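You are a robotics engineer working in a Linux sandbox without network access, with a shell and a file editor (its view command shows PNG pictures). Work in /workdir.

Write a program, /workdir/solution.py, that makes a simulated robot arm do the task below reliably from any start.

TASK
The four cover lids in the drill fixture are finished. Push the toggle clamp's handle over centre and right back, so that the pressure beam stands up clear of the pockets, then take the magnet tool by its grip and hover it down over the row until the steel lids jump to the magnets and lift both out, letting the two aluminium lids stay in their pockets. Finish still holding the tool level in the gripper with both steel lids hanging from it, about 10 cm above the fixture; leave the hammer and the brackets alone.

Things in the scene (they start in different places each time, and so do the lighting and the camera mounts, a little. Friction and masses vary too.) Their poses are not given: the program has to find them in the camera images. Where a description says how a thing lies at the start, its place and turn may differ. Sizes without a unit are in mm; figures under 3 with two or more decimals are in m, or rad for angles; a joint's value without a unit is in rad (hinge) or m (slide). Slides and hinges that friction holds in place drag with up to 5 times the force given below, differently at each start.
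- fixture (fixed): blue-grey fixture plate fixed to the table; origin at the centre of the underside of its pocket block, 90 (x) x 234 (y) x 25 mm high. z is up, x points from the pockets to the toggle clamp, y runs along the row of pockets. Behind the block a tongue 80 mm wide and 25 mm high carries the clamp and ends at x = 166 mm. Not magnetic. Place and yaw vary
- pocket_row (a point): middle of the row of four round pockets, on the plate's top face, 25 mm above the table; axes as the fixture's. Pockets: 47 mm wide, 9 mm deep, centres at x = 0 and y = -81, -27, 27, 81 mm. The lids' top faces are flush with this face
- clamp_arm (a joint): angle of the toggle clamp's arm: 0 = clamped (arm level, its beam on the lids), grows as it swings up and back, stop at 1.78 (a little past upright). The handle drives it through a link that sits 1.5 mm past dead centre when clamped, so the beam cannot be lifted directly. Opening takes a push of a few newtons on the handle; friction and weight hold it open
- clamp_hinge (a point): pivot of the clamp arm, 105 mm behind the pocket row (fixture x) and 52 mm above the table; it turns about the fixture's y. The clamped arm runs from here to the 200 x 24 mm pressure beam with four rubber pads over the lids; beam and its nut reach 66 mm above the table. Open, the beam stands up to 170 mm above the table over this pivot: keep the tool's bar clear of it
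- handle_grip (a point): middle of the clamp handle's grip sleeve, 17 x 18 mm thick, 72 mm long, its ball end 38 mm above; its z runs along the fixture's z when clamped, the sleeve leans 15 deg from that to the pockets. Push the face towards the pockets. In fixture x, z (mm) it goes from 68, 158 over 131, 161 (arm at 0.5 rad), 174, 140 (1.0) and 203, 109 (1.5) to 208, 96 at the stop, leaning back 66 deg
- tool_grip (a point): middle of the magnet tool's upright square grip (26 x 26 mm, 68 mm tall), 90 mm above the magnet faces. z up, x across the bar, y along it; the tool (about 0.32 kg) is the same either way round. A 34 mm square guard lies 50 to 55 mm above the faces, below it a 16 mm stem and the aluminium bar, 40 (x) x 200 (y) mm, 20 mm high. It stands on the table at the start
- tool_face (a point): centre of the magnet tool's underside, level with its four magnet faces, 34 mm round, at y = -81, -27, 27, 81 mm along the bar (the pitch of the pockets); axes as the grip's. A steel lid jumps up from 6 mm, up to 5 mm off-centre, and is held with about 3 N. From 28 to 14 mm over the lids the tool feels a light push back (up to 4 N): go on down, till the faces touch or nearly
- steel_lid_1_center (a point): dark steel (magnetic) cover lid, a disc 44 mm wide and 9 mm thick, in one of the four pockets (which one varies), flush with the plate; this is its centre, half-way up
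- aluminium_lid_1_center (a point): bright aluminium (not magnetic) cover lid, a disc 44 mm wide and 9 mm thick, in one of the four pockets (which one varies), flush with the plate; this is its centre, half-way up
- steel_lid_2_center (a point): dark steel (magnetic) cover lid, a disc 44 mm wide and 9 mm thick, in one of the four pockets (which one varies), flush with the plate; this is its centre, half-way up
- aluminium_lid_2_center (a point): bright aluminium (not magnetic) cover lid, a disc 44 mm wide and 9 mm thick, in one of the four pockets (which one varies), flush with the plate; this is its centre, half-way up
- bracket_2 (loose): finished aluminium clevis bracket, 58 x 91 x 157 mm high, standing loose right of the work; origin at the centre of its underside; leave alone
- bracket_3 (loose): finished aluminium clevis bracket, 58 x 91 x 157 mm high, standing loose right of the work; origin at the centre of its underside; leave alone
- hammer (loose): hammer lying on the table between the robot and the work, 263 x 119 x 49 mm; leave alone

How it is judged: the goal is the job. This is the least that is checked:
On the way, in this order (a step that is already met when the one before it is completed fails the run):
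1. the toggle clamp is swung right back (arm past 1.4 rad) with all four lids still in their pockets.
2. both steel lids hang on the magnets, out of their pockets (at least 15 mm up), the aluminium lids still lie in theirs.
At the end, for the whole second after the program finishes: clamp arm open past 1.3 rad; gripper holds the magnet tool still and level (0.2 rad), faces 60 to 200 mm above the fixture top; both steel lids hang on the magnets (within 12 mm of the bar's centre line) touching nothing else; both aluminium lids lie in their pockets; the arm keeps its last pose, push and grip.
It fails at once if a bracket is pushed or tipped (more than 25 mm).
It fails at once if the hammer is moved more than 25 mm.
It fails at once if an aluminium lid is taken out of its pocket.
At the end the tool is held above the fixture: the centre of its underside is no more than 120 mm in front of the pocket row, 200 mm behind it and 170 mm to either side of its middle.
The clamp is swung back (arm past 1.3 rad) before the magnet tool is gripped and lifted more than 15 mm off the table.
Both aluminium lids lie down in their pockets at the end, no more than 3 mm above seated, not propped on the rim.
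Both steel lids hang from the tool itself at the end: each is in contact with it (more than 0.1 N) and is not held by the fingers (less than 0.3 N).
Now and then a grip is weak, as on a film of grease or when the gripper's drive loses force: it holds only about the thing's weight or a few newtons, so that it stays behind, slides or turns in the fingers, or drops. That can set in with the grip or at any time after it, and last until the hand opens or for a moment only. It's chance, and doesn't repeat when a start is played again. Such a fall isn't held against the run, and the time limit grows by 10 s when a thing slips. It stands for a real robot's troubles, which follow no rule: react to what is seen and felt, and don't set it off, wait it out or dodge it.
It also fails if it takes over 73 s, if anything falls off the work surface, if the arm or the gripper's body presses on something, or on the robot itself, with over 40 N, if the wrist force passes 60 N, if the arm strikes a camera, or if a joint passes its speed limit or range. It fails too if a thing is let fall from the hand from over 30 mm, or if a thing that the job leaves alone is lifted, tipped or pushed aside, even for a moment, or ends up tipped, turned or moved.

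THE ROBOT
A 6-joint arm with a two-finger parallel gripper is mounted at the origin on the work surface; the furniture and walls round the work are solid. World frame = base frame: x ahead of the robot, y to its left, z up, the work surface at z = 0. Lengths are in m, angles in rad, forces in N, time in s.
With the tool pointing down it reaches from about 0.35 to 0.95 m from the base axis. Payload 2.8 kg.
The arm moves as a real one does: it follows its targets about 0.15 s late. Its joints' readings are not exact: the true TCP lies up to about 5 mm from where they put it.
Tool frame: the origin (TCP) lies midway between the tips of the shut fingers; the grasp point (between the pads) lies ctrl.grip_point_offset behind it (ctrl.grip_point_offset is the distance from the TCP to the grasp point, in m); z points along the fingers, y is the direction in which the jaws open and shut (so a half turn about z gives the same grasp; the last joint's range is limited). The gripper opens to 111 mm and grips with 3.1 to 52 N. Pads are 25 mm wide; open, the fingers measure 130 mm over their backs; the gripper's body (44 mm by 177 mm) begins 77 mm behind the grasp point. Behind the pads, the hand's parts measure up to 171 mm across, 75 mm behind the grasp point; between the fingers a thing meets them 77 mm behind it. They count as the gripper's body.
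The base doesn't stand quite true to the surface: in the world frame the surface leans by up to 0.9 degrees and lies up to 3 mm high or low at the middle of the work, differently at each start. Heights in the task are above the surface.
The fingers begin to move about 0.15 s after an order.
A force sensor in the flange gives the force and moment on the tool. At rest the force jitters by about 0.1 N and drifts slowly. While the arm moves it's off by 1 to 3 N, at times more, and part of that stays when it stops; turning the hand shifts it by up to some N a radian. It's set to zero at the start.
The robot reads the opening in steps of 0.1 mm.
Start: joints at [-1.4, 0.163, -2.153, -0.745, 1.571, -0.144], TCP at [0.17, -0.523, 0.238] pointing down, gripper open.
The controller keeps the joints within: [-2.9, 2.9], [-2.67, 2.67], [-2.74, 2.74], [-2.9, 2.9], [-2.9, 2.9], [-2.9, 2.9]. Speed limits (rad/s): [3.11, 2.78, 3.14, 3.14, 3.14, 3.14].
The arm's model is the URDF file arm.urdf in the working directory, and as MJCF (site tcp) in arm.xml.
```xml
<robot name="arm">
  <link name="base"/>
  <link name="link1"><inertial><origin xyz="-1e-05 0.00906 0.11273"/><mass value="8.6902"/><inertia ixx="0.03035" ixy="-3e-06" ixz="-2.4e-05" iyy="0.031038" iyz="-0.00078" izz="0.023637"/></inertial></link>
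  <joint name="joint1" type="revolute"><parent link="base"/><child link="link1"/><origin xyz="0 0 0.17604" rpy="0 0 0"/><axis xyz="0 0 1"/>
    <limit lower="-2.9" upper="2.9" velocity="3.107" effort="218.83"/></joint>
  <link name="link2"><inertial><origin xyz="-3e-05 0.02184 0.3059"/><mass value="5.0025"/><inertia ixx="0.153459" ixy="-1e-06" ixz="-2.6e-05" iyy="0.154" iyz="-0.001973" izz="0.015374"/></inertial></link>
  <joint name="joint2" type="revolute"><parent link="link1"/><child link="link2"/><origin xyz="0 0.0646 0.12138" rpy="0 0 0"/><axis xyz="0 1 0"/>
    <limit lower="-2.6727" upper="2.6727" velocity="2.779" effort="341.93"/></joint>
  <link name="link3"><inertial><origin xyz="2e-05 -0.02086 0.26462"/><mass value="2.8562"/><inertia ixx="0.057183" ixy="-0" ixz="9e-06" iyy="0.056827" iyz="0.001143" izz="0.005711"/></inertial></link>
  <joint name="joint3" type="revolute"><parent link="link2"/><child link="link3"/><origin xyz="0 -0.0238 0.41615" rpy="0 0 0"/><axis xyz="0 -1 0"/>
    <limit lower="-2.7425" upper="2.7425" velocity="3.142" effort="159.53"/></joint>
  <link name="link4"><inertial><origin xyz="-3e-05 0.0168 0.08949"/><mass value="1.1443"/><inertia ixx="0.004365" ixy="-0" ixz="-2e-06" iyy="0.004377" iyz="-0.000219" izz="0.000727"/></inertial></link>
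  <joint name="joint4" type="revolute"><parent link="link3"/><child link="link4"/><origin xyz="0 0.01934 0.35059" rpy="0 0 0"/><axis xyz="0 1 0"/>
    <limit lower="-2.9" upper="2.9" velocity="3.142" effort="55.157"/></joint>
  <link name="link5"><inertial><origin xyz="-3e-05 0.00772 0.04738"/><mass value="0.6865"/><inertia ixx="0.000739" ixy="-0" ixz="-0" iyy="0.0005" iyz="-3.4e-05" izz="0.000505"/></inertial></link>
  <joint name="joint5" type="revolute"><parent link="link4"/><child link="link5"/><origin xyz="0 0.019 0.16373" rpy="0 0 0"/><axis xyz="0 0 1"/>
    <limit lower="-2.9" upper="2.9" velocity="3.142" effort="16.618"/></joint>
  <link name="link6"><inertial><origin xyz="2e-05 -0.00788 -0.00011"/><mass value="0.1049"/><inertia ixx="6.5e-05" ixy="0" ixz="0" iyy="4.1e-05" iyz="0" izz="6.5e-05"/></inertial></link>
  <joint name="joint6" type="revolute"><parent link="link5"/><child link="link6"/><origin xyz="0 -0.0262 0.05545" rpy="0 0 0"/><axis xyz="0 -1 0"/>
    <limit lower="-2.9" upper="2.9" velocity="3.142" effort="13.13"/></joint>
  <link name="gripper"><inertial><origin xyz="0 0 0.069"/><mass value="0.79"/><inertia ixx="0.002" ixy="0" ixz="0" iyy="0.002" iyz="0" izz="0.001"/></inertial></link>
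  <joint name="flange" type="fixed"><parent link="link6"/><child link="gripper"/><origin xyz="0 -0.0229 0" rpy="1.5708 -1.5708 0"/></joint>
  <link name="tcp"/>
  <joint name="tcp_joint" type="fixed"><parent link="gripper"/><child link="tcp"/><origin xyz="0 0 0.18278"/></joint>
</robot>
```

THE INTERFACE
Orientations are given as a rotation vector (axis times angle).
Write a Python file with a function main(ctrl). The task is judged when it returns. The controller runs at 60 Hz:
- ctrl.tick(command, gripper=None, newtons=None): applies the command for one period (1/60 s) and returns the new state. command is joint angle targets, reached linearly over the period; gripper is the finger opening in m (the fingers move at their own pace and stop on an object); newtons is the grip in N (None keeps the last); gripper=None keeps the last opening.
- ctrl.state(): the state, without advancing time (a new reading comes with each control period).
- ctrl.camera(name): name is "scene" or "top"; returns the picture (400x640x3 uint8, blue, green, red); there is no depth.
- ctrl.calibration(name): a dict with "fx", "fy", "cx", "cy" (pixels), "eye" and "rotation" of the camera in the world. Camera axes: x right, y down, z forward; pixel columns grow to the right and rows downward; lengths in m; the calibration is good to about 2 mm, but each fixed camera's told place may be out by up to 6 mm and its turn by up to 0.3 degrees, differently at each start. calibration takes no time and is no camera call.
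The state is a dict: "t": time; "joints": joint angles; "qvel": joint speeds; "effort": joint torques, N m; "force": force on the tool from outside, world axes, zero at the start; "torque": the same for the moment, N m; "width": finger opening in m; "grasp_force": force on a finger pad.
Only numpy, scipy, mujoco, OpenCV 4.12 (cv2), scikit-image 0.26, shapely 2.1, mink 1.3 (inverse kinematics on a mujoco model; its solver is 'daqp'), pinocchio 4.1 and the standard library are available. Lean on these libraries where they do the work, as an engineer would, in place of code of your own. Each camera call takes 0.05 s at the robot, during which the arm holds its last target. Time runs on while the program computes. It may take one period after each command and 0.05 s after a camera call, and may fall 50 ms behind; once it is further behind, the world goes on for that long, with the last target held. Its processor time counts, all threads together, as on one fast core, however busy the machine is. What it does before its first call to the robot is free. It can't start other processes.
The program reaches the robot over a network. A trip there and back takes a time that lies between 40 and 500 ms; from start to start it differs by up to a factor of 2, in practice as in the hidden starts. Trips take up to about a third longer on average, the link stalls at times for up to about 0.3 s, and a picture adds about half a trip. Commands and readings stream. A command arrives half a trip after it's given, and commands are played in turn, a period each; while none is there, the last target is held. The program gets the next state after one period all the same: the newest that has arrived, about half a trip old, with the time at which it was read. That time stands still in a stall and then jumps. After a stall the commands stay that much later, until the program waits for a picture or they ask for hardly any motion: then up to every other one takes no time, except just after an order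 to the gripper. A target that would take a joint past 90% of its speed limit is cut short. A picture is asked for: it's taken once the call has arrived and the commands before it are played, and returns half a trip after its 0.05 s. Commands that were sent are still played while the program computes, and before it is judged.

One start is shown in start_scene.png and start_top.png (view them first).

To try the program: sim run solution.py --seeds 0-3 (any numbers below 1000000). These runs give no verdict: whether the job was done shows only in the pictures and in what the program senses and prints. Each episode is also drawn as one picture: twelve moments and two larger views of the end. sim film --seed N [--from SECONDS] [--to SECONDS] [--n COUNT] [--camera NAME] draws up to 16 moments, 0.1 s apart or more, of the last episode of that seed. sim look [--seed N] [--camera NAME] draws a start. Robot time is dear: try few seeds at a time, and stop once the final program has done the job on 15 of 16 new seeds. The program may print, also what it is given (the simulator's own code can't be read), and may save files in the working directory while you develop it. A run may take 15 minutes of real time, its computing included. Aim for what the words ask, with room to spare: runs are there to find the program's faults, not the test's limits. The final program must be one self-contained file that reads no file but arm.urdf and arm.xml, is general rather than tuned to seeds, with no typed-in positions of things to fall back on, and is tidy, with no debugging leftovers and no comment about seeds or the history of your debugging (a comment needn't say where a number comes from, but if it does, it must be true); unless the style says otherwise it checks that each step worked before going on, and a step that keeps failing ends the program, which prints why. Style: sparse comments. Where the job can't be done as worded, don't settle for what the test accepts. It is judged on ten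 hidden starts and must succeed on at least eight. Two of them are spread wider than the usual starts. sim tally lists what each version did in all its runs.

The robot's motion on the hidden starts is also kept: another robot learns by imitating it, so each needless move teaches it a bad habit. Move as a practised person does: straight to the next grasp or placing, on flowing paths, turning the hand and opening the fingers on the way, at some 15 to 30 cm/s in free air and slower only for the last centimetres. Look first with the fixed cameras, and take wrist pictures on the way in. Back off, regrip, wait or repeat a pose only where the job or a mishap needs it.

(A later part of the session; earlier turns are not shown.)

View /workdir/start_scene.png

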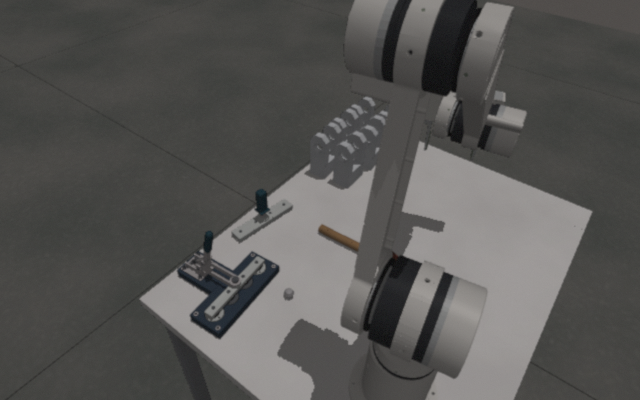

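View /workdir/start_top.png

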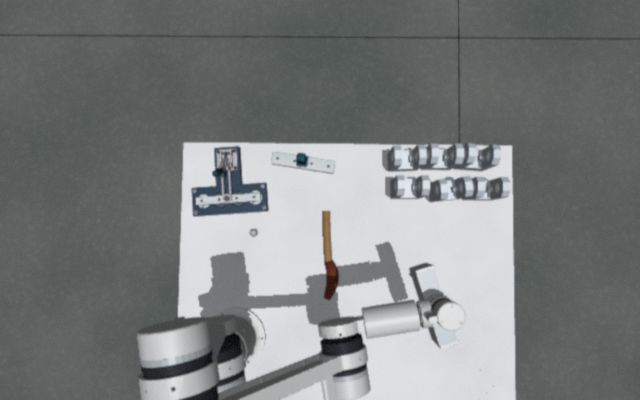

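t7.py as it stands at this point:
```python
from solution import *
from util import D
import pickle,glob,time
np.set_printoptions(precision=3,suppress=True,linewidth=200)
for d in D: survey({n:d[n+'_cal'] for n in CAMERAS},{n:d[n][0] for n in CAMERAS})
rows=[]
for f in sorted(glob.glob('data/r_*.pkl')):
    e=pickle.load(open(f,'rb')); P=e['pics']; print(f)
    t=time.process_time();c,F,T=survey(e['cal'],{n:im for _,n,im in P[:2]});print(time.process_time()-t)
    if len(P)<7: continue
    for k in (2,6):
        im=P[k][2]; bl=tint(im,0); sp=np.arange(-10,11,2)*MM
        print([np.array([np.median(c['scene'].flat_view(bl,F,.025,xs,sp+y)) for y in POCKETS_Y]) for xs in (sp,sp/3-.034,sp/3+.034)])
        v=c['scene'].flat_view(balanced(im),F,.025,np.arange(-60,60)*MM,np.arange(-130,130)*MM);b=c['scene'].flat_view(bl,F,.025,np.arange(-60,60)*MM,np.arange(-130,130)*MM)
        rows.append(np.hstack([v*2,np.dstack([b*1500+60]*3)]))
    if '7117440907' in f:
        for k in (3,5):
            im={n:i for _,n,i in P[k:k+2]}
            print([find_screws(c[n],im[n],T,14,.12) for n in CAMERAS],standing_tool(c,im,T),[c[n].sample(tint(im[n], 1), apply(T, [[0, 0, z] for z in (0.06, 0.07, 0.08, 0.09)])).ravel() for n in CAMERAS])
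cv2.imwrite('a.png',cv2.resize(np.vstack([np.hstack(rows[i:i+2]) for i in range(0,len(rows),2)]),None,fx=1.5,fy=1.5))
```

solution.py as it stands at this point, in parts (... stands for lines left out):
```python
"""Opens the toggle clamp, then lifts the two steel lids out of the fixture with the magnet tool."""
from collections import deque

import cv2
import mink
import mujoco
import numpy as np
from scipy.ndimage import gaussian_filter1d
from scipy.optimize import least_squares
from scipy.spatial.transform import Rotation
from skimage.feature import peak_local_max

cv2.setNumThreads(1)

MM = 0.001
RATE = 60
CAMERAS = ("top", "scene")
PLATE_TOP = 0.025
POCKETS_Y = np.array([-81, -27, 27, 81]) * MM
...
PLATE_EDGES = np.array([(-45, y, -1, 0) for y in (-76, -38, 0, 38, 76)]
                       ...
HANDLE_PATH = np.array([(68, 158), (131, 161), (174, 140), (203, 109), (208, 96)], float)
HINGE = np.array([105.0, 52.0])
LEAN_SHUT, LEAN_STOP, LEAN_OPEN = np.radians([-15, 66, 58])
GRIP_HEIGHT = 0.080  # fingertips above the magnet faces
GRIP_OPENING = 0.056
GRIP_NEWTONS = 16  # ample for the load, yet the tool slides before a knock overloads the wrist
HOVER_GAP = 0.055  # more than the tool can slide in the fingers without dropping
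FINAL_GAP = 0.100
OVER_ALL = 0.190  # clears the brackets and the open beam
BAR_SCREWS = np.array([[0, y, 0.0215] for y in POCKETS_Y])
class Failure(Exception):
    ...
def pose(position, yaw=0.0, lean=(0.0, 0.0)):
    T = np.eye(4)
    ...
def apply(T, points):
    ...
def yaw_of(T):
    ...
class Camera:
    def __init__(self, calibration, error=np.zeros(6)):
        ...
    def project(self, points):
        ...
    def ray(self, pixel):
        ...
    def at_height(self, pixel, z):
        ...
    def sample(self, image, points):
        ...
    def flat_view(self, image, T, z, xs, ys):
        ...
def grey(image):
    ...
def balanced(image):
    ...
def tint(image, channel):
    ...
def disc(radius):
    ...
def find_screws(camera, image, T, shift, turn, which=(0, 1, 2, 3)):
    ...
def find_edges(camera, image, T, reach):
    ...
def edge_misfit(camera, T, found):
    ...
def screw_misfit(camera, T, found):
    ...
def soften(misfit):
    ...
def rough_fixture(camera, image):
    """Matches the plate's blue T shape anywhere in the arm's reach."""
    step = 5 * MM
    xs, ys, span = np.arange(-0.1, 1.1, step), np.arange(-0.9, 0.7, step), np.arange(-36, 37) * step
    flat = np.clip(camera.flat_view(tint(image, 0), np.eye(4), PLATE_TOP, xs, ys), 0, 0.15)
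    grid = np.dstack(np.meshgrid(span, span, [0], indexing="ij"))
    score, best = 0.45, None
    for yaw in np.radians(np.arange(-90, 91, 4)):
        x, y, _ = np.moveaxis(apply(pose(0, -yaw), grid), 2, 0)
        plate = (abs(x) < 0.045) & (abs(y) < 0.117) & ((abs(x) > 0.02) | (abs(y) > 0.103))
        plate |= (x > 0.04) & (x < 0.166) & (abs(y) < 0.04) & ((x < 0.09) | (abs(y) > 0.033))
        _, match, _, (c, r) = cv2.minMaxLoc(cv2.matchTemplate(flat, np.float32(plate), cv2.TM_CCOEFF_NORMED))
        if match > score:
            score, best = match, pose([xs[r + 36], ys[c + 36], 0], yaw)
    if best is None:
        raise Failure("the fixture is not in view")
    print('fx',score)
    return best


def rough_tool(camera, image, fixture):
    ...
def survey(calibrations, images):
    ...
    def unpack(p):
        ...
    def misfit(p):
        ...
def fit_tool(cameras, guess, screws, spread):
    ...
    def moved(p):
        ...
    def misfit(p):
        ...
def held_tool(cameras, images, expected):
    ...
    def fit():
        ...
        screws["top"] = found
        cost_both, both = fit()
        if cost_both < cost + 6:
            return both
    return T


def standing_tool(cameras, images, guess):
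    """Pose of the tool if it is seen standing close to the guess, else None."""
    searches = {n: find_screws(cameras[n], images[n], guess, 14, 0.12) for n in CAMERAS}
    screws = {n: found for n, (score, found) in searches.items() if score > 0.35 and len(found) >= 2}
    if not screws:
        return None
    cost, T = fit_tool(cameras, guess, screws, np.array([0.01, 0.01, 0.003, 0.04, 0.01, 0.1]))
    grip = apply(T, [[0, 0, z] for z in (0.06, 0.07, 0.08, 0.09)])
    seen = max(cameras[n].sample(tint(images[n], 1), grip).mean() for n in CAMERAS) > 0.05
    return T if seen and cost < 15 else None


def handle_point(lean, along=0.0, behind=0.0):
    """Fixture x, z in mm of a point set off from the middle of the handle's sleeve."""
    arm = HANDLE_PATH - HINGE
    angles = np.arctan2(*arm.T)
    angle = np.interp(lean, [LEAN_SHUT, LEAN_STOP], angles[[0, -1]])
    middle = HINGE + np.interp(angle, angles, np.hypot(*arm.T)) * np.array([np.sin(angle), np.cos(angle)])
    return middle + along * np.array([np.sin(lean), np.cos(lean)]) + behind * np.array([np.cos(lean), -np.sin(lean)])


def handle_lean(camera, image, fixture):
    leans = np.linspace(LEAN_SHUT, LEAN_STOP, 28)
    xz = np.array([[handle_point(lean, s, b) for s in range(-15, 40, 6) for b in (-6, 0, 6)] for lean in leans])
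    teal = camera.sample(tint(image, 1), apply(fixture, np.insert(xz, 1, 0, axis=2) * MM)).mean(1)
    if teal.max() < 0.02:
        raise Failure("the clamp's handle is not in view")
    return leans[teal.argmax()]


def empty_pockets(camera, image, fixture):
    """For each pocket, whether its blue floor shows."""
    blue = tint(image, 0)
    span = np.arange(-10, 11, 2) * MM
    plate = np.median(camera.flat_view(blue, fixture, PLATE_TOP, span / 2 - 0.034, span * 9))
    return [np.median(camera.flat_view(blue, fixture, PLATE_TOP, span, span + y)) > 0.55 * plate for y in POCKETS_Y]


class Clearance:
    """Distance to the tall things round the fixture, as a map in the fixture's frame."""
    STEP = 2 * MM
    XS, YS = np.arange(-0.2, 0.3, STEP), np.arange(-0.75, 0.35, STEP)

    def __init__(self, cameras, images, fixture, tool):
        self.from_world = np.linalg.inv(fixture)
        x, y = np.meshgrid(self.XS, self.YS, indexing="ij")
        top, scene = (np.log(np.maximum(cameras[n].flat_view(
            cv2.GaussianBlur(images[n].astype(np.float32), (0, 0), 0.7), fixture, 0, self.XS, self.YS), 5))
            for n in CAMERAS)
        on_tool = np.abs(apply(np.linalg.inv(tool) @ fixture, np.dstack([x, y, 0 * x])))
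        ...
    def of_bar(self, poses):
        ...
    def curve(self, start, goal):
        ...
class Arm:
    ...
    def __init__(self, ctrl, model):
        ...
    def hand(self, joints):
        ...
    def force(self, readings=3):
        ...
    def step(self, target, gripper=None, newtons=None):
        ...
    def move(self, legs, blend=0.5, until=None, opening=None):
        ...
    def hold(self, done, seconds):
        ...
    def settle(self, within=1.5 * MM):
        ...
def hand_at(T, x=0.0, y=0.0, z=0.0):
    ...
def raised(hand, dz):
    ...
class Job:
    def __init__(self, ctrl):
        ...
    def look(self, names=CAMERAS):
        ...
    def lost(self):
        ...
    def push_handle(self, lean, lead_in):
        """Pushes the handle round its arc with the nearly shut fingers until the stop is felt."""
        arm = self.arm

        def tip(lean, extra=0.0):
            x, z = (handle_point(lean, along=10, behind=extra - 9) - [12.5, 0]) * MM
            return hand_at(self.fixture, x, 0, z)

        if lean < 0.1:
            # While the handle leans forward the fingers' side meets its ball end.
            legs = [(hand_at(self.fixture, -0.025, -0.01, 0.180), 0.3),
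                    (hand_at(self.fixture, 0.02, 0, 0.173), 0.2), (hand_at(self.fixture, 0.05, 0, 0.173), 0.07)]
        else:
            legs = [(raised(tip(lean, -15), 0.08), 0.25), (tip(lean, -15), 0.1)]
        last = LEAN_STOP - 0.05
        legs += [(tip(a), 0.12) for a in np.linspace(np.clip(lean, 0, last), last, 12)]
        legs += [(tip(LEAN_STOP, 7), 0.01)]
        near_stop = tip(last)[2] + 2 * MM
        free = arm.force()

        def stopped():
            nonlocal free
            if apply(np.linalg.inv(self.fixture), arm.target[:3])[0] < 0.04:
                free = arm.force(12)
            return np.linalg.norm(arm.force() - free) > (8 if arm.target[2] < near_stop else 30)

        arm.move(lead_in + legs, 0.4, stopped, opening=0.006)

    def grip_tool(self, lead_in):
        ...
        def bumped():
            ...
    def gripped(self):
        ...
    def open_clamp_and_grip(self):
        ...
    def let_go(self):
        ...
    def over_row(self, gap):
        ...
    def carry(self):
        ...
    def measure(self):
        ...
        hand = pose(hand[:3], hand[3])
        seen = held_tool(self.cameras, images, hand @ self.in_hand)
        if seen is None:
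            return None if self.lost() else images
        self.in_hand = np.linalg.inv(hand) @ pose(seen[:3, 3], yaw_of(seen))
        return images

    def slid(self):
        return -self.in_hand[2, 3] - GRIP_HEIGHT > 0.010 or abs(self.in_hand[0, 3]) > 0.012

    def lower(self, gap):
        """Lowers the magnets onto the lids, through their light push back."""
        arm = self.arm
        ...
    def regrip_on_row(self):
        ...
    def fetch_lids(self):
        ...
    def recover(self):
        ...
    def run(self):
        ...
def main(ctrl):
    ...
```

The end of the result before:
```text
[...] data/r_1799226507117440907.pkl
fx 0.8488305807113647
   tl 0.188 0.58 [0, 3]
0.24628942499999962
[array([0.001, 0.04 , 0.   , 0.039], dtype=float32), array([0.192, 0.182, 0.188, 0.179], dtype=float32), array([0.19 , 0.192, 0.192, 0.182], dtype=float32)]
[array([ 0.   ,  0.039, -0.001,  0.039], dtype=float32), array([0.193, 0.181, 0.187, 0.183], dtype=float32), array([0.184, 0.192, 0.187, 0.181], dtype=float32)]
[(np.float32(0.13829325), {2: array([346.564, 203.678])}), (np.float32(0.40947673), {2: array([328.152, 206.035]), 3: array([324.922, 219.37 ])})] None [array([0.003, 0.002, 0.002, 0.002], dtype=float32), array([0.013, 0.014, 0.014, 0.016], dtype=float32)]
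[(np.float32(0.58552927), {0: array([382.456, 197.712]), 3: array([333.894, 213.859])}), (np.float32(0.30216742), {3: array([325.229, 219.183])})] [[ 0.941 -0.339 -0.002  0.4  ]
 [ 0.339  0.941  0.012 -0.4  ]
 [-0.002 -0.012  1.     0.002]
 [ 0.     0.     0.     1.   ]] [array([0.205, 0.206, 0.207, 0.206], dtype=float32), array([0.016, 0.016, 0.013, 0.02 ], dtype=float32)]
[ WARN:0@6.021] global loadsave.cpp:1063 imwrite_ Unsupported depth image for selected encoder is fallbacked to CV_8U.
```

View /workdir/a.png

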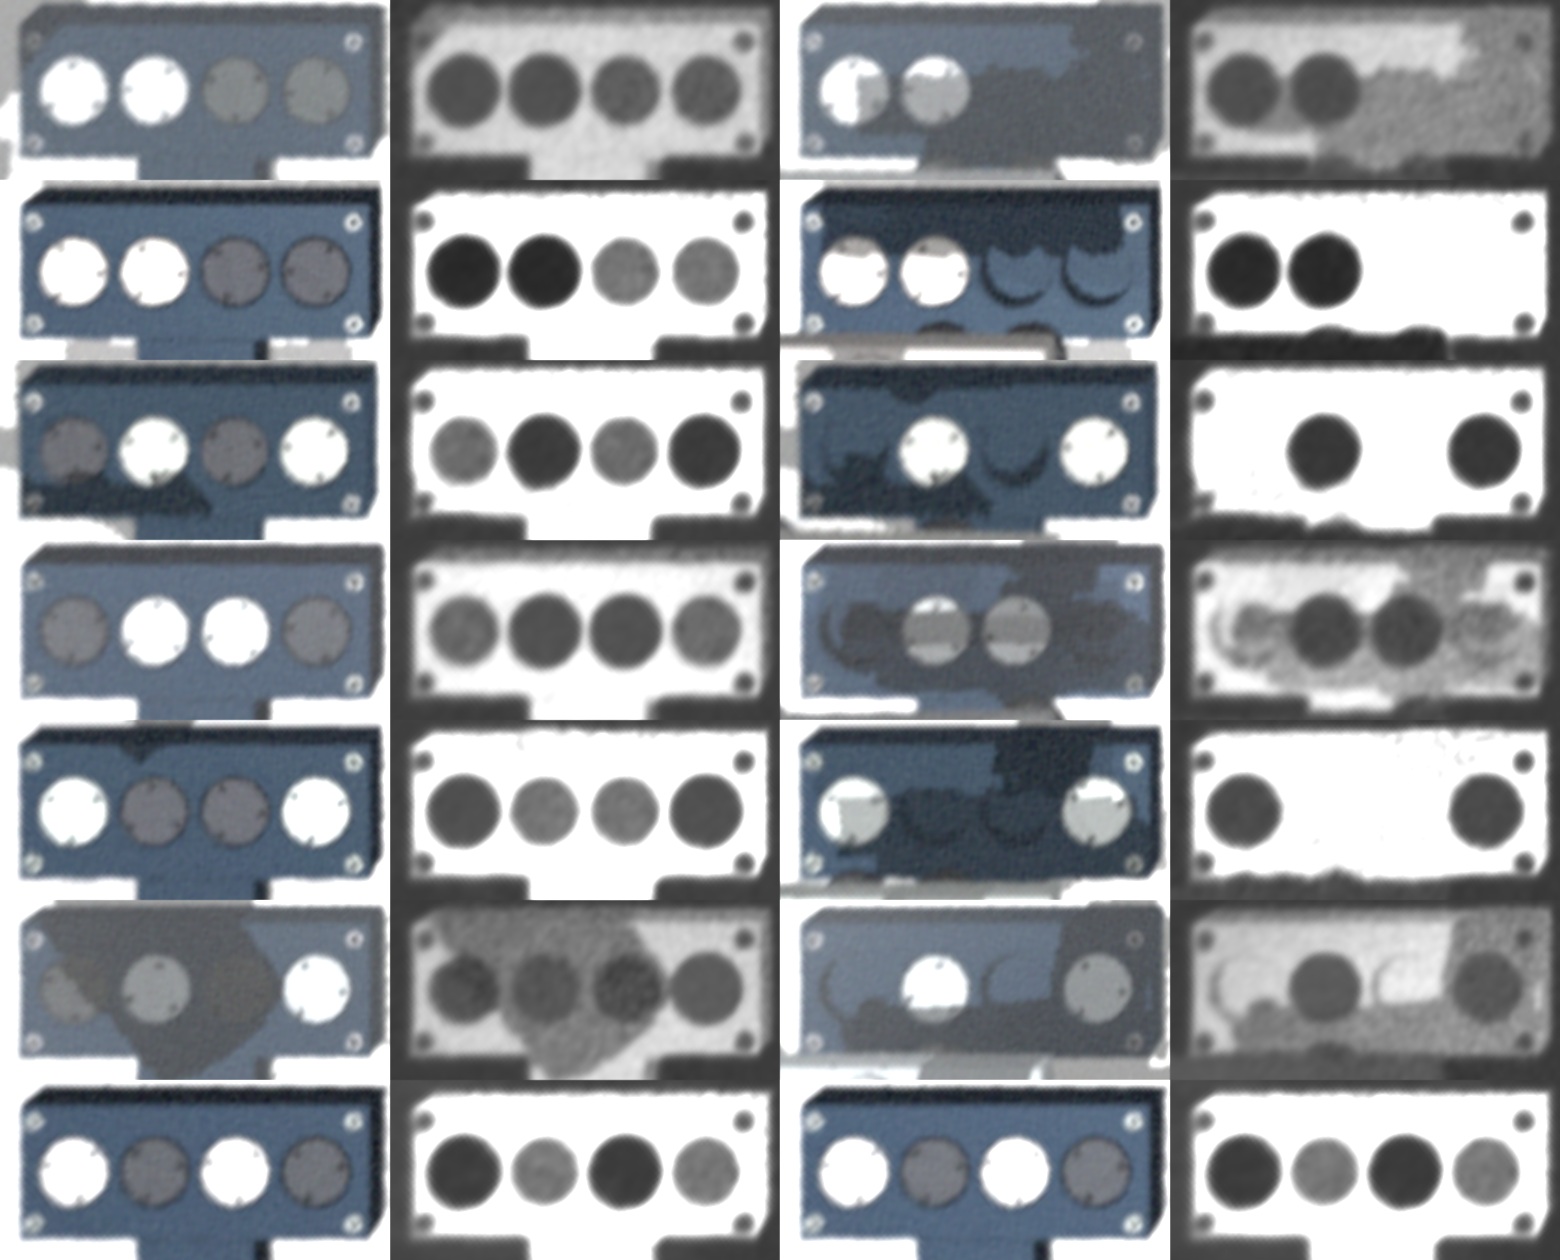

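```bash
cd /workdir; python - <<'E'
s=open('solution.py').read()
import re
s=s.replace("    print('fx',score)\n","").replace("    print()\n","")
s=re.sub(r"        print\('   tl'.*\n","",s)
a=s.index('def handle_lean'); b=s.index('class Clearance')
s=s[:a]+'''def handle_lean(camera, image, fixture):
    """The lean at which the handle's teal sleeve stands out most from its surroundings."""
    leans = np.linspace(LEAN_SHUT, LEAN_STOP, 28)
    xz = np.array([[handle_point(lean, s) for s in range(-15, 40, 4)] for lean in leans])
    blue = tint(image, 0)
    contrast = cv2.GaussianBlur(blue, (0, 0), 1.5) - cv2.GaussianBlur(blue, (0, 0), 6)
    return leans[camera.sample(contrast, apply(fixture, np.insert(xz, 1, 0, axis=2) * MM)).mean(1).argmax()]


def empty_pockets(camera, image, fixture):
    """For each pocket, whether its blue floor shows."""
    xs, ys = np.arange(-40, 33, 2) * MM, np.arange(-100, 101, 2) * MM
    blue, red = (camera.flat_view(layer, fixture, PLATE_TOP, xs, ys)
                 for layer in (tint(image, 0), cv2.GaussianBlur(np.float32(image[..., 2]), (0, 0), 0.8)))
    radius = np.hypot(xs[:, None], ys - POCKETS_Y[:, None, None])
    plate = radius.min(0) > 0.027
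    # Glare washes the colour out of shadows, so compare with plate that is equally bright.
    order = red[plate].argsort()
    plate_blue = np.interp(red, red[plate][order], median_filter(blue[plate][order], 61))
    global SH; SH=[blue[pocket].sum() / plate_blue[pocket].sum() for pocket in radius < 0.014]
    return [blue[pocket].sum() > 0.45 * plate_blue[pocket].sum() for pocket in radius < 0.014]


'''+s[b:]
s=s.replace("import gaussian_filter1d","import gaussian_filter1d, median_filter")
a=s.index('def standing_tool'); b=s.index('def handle_point')
s=s[:a]+'''def standing_tool(cameras, images, guess):
    """Pose of the tool if it is seen standing close to the guess, else None."""
    searches = {n: find_screws(cameras[n], images[n], guess, 16, 0.12) for n in CAMERAS}
    screws = {n: found for n, (score, found) in searches.items() if score > 0.3 and len(found) >= 2}
    if not screws:
        return None
    cost, T = fit_tool(cameras, guess, screws, np.array([0.01, 0.01, 0.003 * len(screws) ** 2, 0.04, 0.01, 0.1]))
    return T if cost < 15 else None


'''+s[b:]
open('solution.py','w').write(s)
E
cat > t8.py <<'E'
from solution import *
import solution,pickle,glob
np.set_printoptions(precision=2,suppress=True,linewidth=200)
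class C:
    def state(s): return dict(force=np.zeros(3),joints=np.zeros(6))
arm=Arm(C(),mujoco.MjModel.from_xml_path('arm.xml'))
for f in sorted(glob.glob('data/r_*.pkl')):
    e=pickle.load(open(f,'rb')); P=e['pics']
    c,F,T=survey(e['cal'],{n:im for _,n,im in P[:2]})
    if len(P)<7: continue
    o=[]
    for k in (2,6): empty_pockets(c['scene'],P[k][2],F); o.append(np.array(solution.SH))
    L=e['log'];i=e['ev'][1][1]; f0=L[135:150,11:14].mean(0)
    n=np.array([np.cos(LEAN_STOP),-np.sin(LEAN_STOP)]); z=handle_point(LEAN_STOP,10,-9)-[12.5,0]
    ex=np.array([(apply(np.linalg.inv(F),arm.hand(q)[:3])[[0,2]]*1e3-z)@n for q in L[i-60:i+40,5:11]]); fn=np.linalg.norm(L[i-60:i+40,11:14]-f0,axis=1)
    print(*o,np.degrees([handle_lean(c['scene'],P[k][2],F) for k in (1,2)]),'stop at',ex[fn>8][:1],'max',ex.max().round(1),fn.max().round(1))
E
python t8.py
```

```text
[0.18 0.18 0.3  0.28] [0.15 0.14 1.03 1.03] [-15.  66.] stop at [5.55] max 6.7 15.2
[-0.1  -0.1   0.33  0.32] [-0.1  -0.1   1.02  0.97] [-15.  66.] stop at [] max 6.8 4.8
[ 0.31 -0.    0.32 -0.  ] [ 1.02 -0.03  1.   -0.03] [-15.  63.] stop at [] max 7.0 5.6
[0.32 0.15 0.15 0.33] [0.77 0.08 0.09 0.7 ] [-15.  63.] stop at [2.6] max 5.3 26.0
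[0.11 0.31 0.31 0.11] [0.08 0.98 1.02 0.08] [-15.  66.] stop at [6.] max 6.7 12.5
[0.14 0.22 0.26 0.27] [0.94 0.24 1.14 0.21] [-15.  66.] stop at [4.12] max 6.2 20.3
[0.01 0.35 0.   0.34] [ 0.    0.34 -0.    0.35] [-15.  63.] stop at [2.08] max 4.9 25.4
```

```bash
cd /workdir; python - <<'E'
s=open('solution.py').read()
import re
s=re.sub(r"    global SH.*\n","",s).replace("> 0.45 * plate_blue","> 0.52 * plate_blue")
s=s.replace('''        last = LEAN_STOP - 0.05
''','''        last = LEAN_STOP - 0.015
''').replace("(tip(LEAN_STOP, 7), 0.01)","(tip(LEAN_STOP, 11), 0.009)").replace("near_stop = tip(last)[2] + 2 * MM","near_stop = tip(last)[2] + MM")
a=s.index('    def slid(self)'); b=s.index('def main(')
s=s[:a]+'''    def insecure(self):
        """Whether the tool has slid or turned in the fingers, or the grip has gone slack."""
        x, _, z = self.in_hand[:3, 3]
        state = self.arm.state
        return -z - GRIP_HEIGHT > 0.007 or abs(x) > 0.012 or state["width"] > 0.029 \\
            or state["grasp_force"] < GRIP_NEWTONS / 2

    def lower(self, gap):
        """Lowers the magnets to this gap over the lids, through their light push back, or until they touch."""
        arm = self.arm
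        free = arm.force(12)
        legs = [(self.over_row(0.03), 0.08), (self.over_row(max(gap, 0) + 0.006), 0.04), (self.over_row(gap), 0.012)]
        self.tool = self.fixture @ pose([0, 0, PLATE_TOP])
        arm.move(legs, 0.3, lambda: self.lost() or (arm.force() - free)[2] > 10)

    def regrip_on_row(self):
        """Takes a fresh hold of the tool where it stands on the lids."""
        self.let_go()
        self.arm.move([(hand_at(self.tool, z=GRIP_HEIGHT), 0.08)], 0.3)
        self.arm.step(self.arm.target, 0.0, GRIP_NEWTONS)
        return self.gripped()

    def fetch_lids(self):
        """Takes the gripped tool to the row and lifts the steel lids out. Returns False if the tool is lost."""
        arm = self.arm
        on_row = np.linalg.norm(apply(np.linalg.inv(self.fixture), self.tool[:3, 3])[:2]) < 0.015
        if not on_row and not (self.carry() and self.measure()):
            return False
        for attempt in range(4):
            if attempt or not on_row:
                regrip = self.insecure()
                self.lower(-0.005 if attempt or regrip else 0.0015)
                if self.lost() or (regrip and not self.regrip_on_row()):
                    return False
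            legs = [(raised(arm.target, 0.012), 0.04), (self.over_row(FINAL_GAP), 0.15)]
            images = None if arm.move(legs, 0.4, self.lost) else self.measure()
            if not images:
                return False
            out = sum(empty_pockets(self.cameras["scene"], images["scene"], self.fixture))
            if out > 2:
                raise Failure("an aluminium lid is out of its pocket")
            if out == 2 and not self.insecure():
                return True
            print("the tool is slipping in the fingers" if self.insecure() else f"{out} of the 2 steel lids came out")
        raise Failure("the steel lids could not be lifted out with a secure grip")

    def recover(self, nearby):
        """Finds the tool after it was lost, and grips it again."""
        arm = self.arm
        arm.step(arm.target, GRIP_OPENING)
        arm.settle(5 * MM)
        tool = standing_tool(self.cameras, self.look(), self.tool) if nearby else None
        arm.hold(lambda: arm.state["width"] > 0.04, 1.0)
        lead_in = []
        if tool is None:
            # Swing the arm to the right, where it hides the tool from neither camera.
            x, y, z, yaw = arm.target
            bearing = max(np.arctan2(y, x) - 0.9, -1.5)
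            aside = np.array([0.45 * np.cos(bearing), 0.45 * np.sin(bearing), 0.24, np.clip(yaw - 0.4, -1.3, 0)])
            arm.move([(np.array([x, y, max(z, 0.22), yaw]), 0.2), (aside, 0.3)])
            images = self.look()
            guess = rough_tool(self.cameras["top"], images["top"], self.fixture)
            tool = None if guess is None else standing_tool(self.cameras, images, guess)
            if tool is None:
                raise Failure("the dropped tool is not seen standing upright")
            lead_in = [(hand_at(tool, z=0.21), 0.3)]
        self.tool = tool
        return self.grip_tool(lead_in) and self.gripped()

    def run(self):
        held = self.open_clamp_and_grip()
        for _ in range(4):
            if held and self.fetch_lids():
                return
            print("the tool is not in the hand; fetching it again")
            held = self.recover(nearby=held)
        raise Failure("the tool keeps slipping from the hand")


'''+s[b:]
open('solution.py','w').write(s)
E
cat > fault.py <<'E'

def FAULT(s,job,ev,i,g,n):
    # (phase, occurrence, ticks after its start, ticks open)
    if not hasattr(s,'case'):
        s.case=CASES[int(job.tool[0,3]*1e4)%len(CASES)]; print('  case',s.case)
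    ph,occ,after,dur=s.case
    st=[k for nm,k in ev if nm==ph]
    if len(st)>occ:
        if i==st[occ]+after: return 0.0275,n
        if i==st[occ]+after+dur: return s.g,n
    return g,n
E
mk(){ (cat solution.py wrap.py fault.py; echo "CASES=$1") > run.py; }
mk "[('carry',0,62,25)]"; sim run run.py --seeds 7-9;  mk "[('lower',0,135,25)]"; sim run run.py --seeds 10-11; mk "[('carry',0,2,60)]"; sim run run.py --seeds 12;  mk "[('carry',0,70,5)]"; sim run run.py --seeds 13
```

```text
seed 7: stopped at 9.93 s: the program stopped with an error, or used up its computing time (9.93 s, 0.22 s of it while the program computed)
  peaks (forces smoothed over 0.04 s; joint_speed as a share of its limit): {'wrist_N': 24.65, 'joint_speed': 0.25}
  printed:
    Traceback (most recent call last):
      File "/workdir/run.py", line 668, in main
        try: _main(C())
             ~~~~~^^^^^
      File "/workdir/run.py", line 633, in main
        Job(ctrl).run()
        ~~~~~~~~~~~~~^^
      File "/workdir/run.py", line 627, in run
        held = self.recover(nearby=held)
    TypeError: main.<locals>.hook.<locals>.g() got an unexpected keyword argument 'nearby'
      case ('carry', 0, 62, 25)
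      push end [203.5   0.  102.7] F [427.6 -64.6   2. ] T [ 392.8 -416.4   -1.5] [-3.8 -3. ]
    the tool is not in the hand; fetching it again
      data/r_1799226757542379085.pkl
seed 8: stopped at 12.15 s: the program stopped with an error, or used up its computing time (12.15 s, 0.21 s of it while the program computed)
  peaks (forces smoothed over 0.04 s; joint_speed as a share of its limit): {'wrist_N': 23.69, 'joint_speed': 0.27}
  printed:
    Traceback (most recent call last):
      File "/workdir/run.py", line 668, in main
        try: _main(C())
             ~~~~~^^^^^
      File "/workdir/run.py", line 633, in main
        Job(ctrl).run()
        ~~~~~~~~~~~~~^^
      File "/workdir/run.py", line 627, in run
        held = self.recover(nearby=held)
    TypeError: main.<locals>.hook.<locals>.g() got an unexpected keyword argument 'nearby'
      case ('carry', 0, 62, 25)
      push end [205.4  -0.   98.3] F [429.3  45.1   1.1] T [ 482.4 -355.2    2.8] [  3.8 -22.4]
    the tool is not in the hand; fetching it again
      data/r_1799226747392227365.pkl
seed 9: stopped at 11.45 s: the program stopped with an error, or used up its computing time (11.45 s, 0.25 s of it while the program computed)
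  peaks (forces smoothed over 0.04 s; joint_speed as a share of its limit): {'wrist_N': 18.97, 'joint_speed': 0.27}
  printed:
    Traceback (most recent call last):
      File "/workdir/run.py", line 668, in main
        try: _main(C())
             ~~~~~^^^^^
      File "/workdir/run.py", line 633, in main
        Job(ctrl).run()
        ~~~~~~~~~~~~~^^
      File "/workdir/run.py", line 627, in run
        held = self.recover(nearby=held)
    TypeError: main.<locals>.hook.<locals>.g() got an unexpected keyword argument 'nearby'
      case ('carry', 0, 62, 25)
      push end [205.1   0.   99.1] F [424.4  46.9  -1.3] T [ 545.  -257.6    0.1] [ 3.7 19.4]
    the tool is not in the hand; fetching it again
      data/r_1799226748692557105.pkl
seed 7 drawn, picture: /workdir/pics/film_28_7.png
seed 8 drawn, picture: /workdir/pics/film_28_8.png
seed 9 drawn, picture: /workdir/pics/film_28_9.png
3 run
seed 10: stopped at 15.48 s: the program stopped with an error, or used up its computing time (15.48 s, 0.31 s of it while the program computed)
  peaks (forces smoothed over 0.04 s; joint_speed as a share of its limit): {'wrist_N': 27.29, 'joint_speed': 0.25}
  printed:
    Traceback (most recent call last):
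      File "/workdir/run.py", line 668, in main
        try: _main(C())
             ~~~~~^^^^^
      File "/workdir/run.py", line 633, in main
        Job(ctrl).run()
        ~~~~~~~~~~~~~^^
      File "/workdir/run.py", line 627, in run
        held = self.recover(nearby=held)
    TypeError: main.<locals>.hook.<locals>.g() got an unexpected keyword argument 'nearby'
      case ('lower', 0, 135, 25)
      push end [205.1   0.   99. ] F [429.  -60.2   0.8] T [ 439.1 -343.2   -0.2] [ -5.  -14.5]
      measure t=12.4 [  0.7   3.1 -80.3] yaw -0.4 F [ 1.1 -3.4 -4.8] w 26.0 g 16.0
      lower touched None pushback gap [29.3 14.1] peak 7.1
    the tool is not in the hand; fetching it again
      data/r_1799226795601084286.pkl
seed 11: stopped at 15.82 s: the program stopped with an error, or used up its computing time (15.82 s, 0.35 s of it while the program computed)
  peaks (forces smoothed over 0.04 s; joint_speed as a share of its limit): {'wrist_N': 21.23, 'joint_speed': 0.32}
  printed:
    Traceback (most recent call last):
      File "/workdir/run.py", line 668, in main
        try: _main(C())
             ~~~~~^^^^^
      File "/workdir/run.py", line 633, in main
        Job(ctrl).run()
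        ~~~~~~~~~~~~~^^
      File "/workdir/run.py", line 627, in run
        held = self.recover(nearby=held)
    TypeError: main.<locals>.hook.<locals>.g() got an unexpected keyword argument 'nearby'
      case ('lower', 0, 135, 25)
      push end [205.4   0.   98.2] F [413.9 -29.3  -1.3] T [ 564.3 -330.4    0.4] [-6.5  1.2]
      measure t=12.8 [ -0.9   0.2 -79. ] yaw 0.5 F [ 3.3  0.9 -3.3] w 25.9 g 16.0
      lower touched None pushback gap [28.6 13. ] peak 6.8
    the tool is not in the hand; fetching it again
      data/r_1799226796897498783.pkl
seed 10 drawn, picture: /workdir/pics/film_30_10.png
seed 11 drawn, picture: /workdir/pics/film_30_11.png
2 run
seed 12: stopped at 10.30 s: the program stopped with an error, or used up its computing time (10.3 s, 0.27 s of it while the program computed)
  peaks (forces smoothed over 0.04 s; joint_speed as a share of its limit): {'wrist_N': 24.07, 'joint_speed': 0.27}
  printed:
    Traceback (most recent call last):
      File "/workdir/run.py", line 668, in main
        try: _main(C())
             ~~~~~^^^^^
      File "/workdir/run.py", line 633, in main
        Job(ctrl).run()
        ~~~~~~~~~~~~~^^
      File "/workdir/run.py", line 627, in run
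        held = self.recover(nearby=held)
    TypeError: main.<locals>.hook.<locals>.g() got an unexpected keyword argument 'nearby'
      case ('carry', 0, 2, 60)
      push end [203.5  -0.  102.6] F [424.5 -91.3  -1.6] T [ 403.4 -406.7    1.7] [-4.6 20.5]
    the tool is not in the hand; fetching it again
      data/r_1799226819189312638.pkl
seed 12 drawn, picture: /workdir/pics/film_31_12.png
1 run
seed 13: stopped at 11.09 s: the program stopped with an error, or used up its computing time (11.09 s, 0.28 s of it while the program computed)
  peaks (forces smoothed over 0.04 s; joint_speed as a share of its limit): {'wrist_N': 17.7, 'joint_speed': 0.26}
  printed:
    Traceback (most recent call last):
      File "/workdir/run.py", line 668, in main
        try: _main(C())
             ~~~~~^^^^^
      File "/workdir/run.py", line 633, in main
        Job(ctrl).run()
        ~~~~~~~~~~~~~^^
      File "/workdir/run.py", line 627, in run
        held = self.recover(nearby=held)
    TypeError: main.<locals>.hook.<locals>.g() got an unexpected keyword argument 'nearby'
      case ('carry', 0, 70, 5)
      push end [204.4  -0.  100.6] F [424.1  -9.2   1. ] T [ 493.3 -383.7    0.4] [-3.5 24. ]
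    the tool is not in the hand; fetching it again
      data/r_1799226843106628505.pkl
seed 13 drawn, picture: /workdir/pics/film_32_13.png
1 run
```

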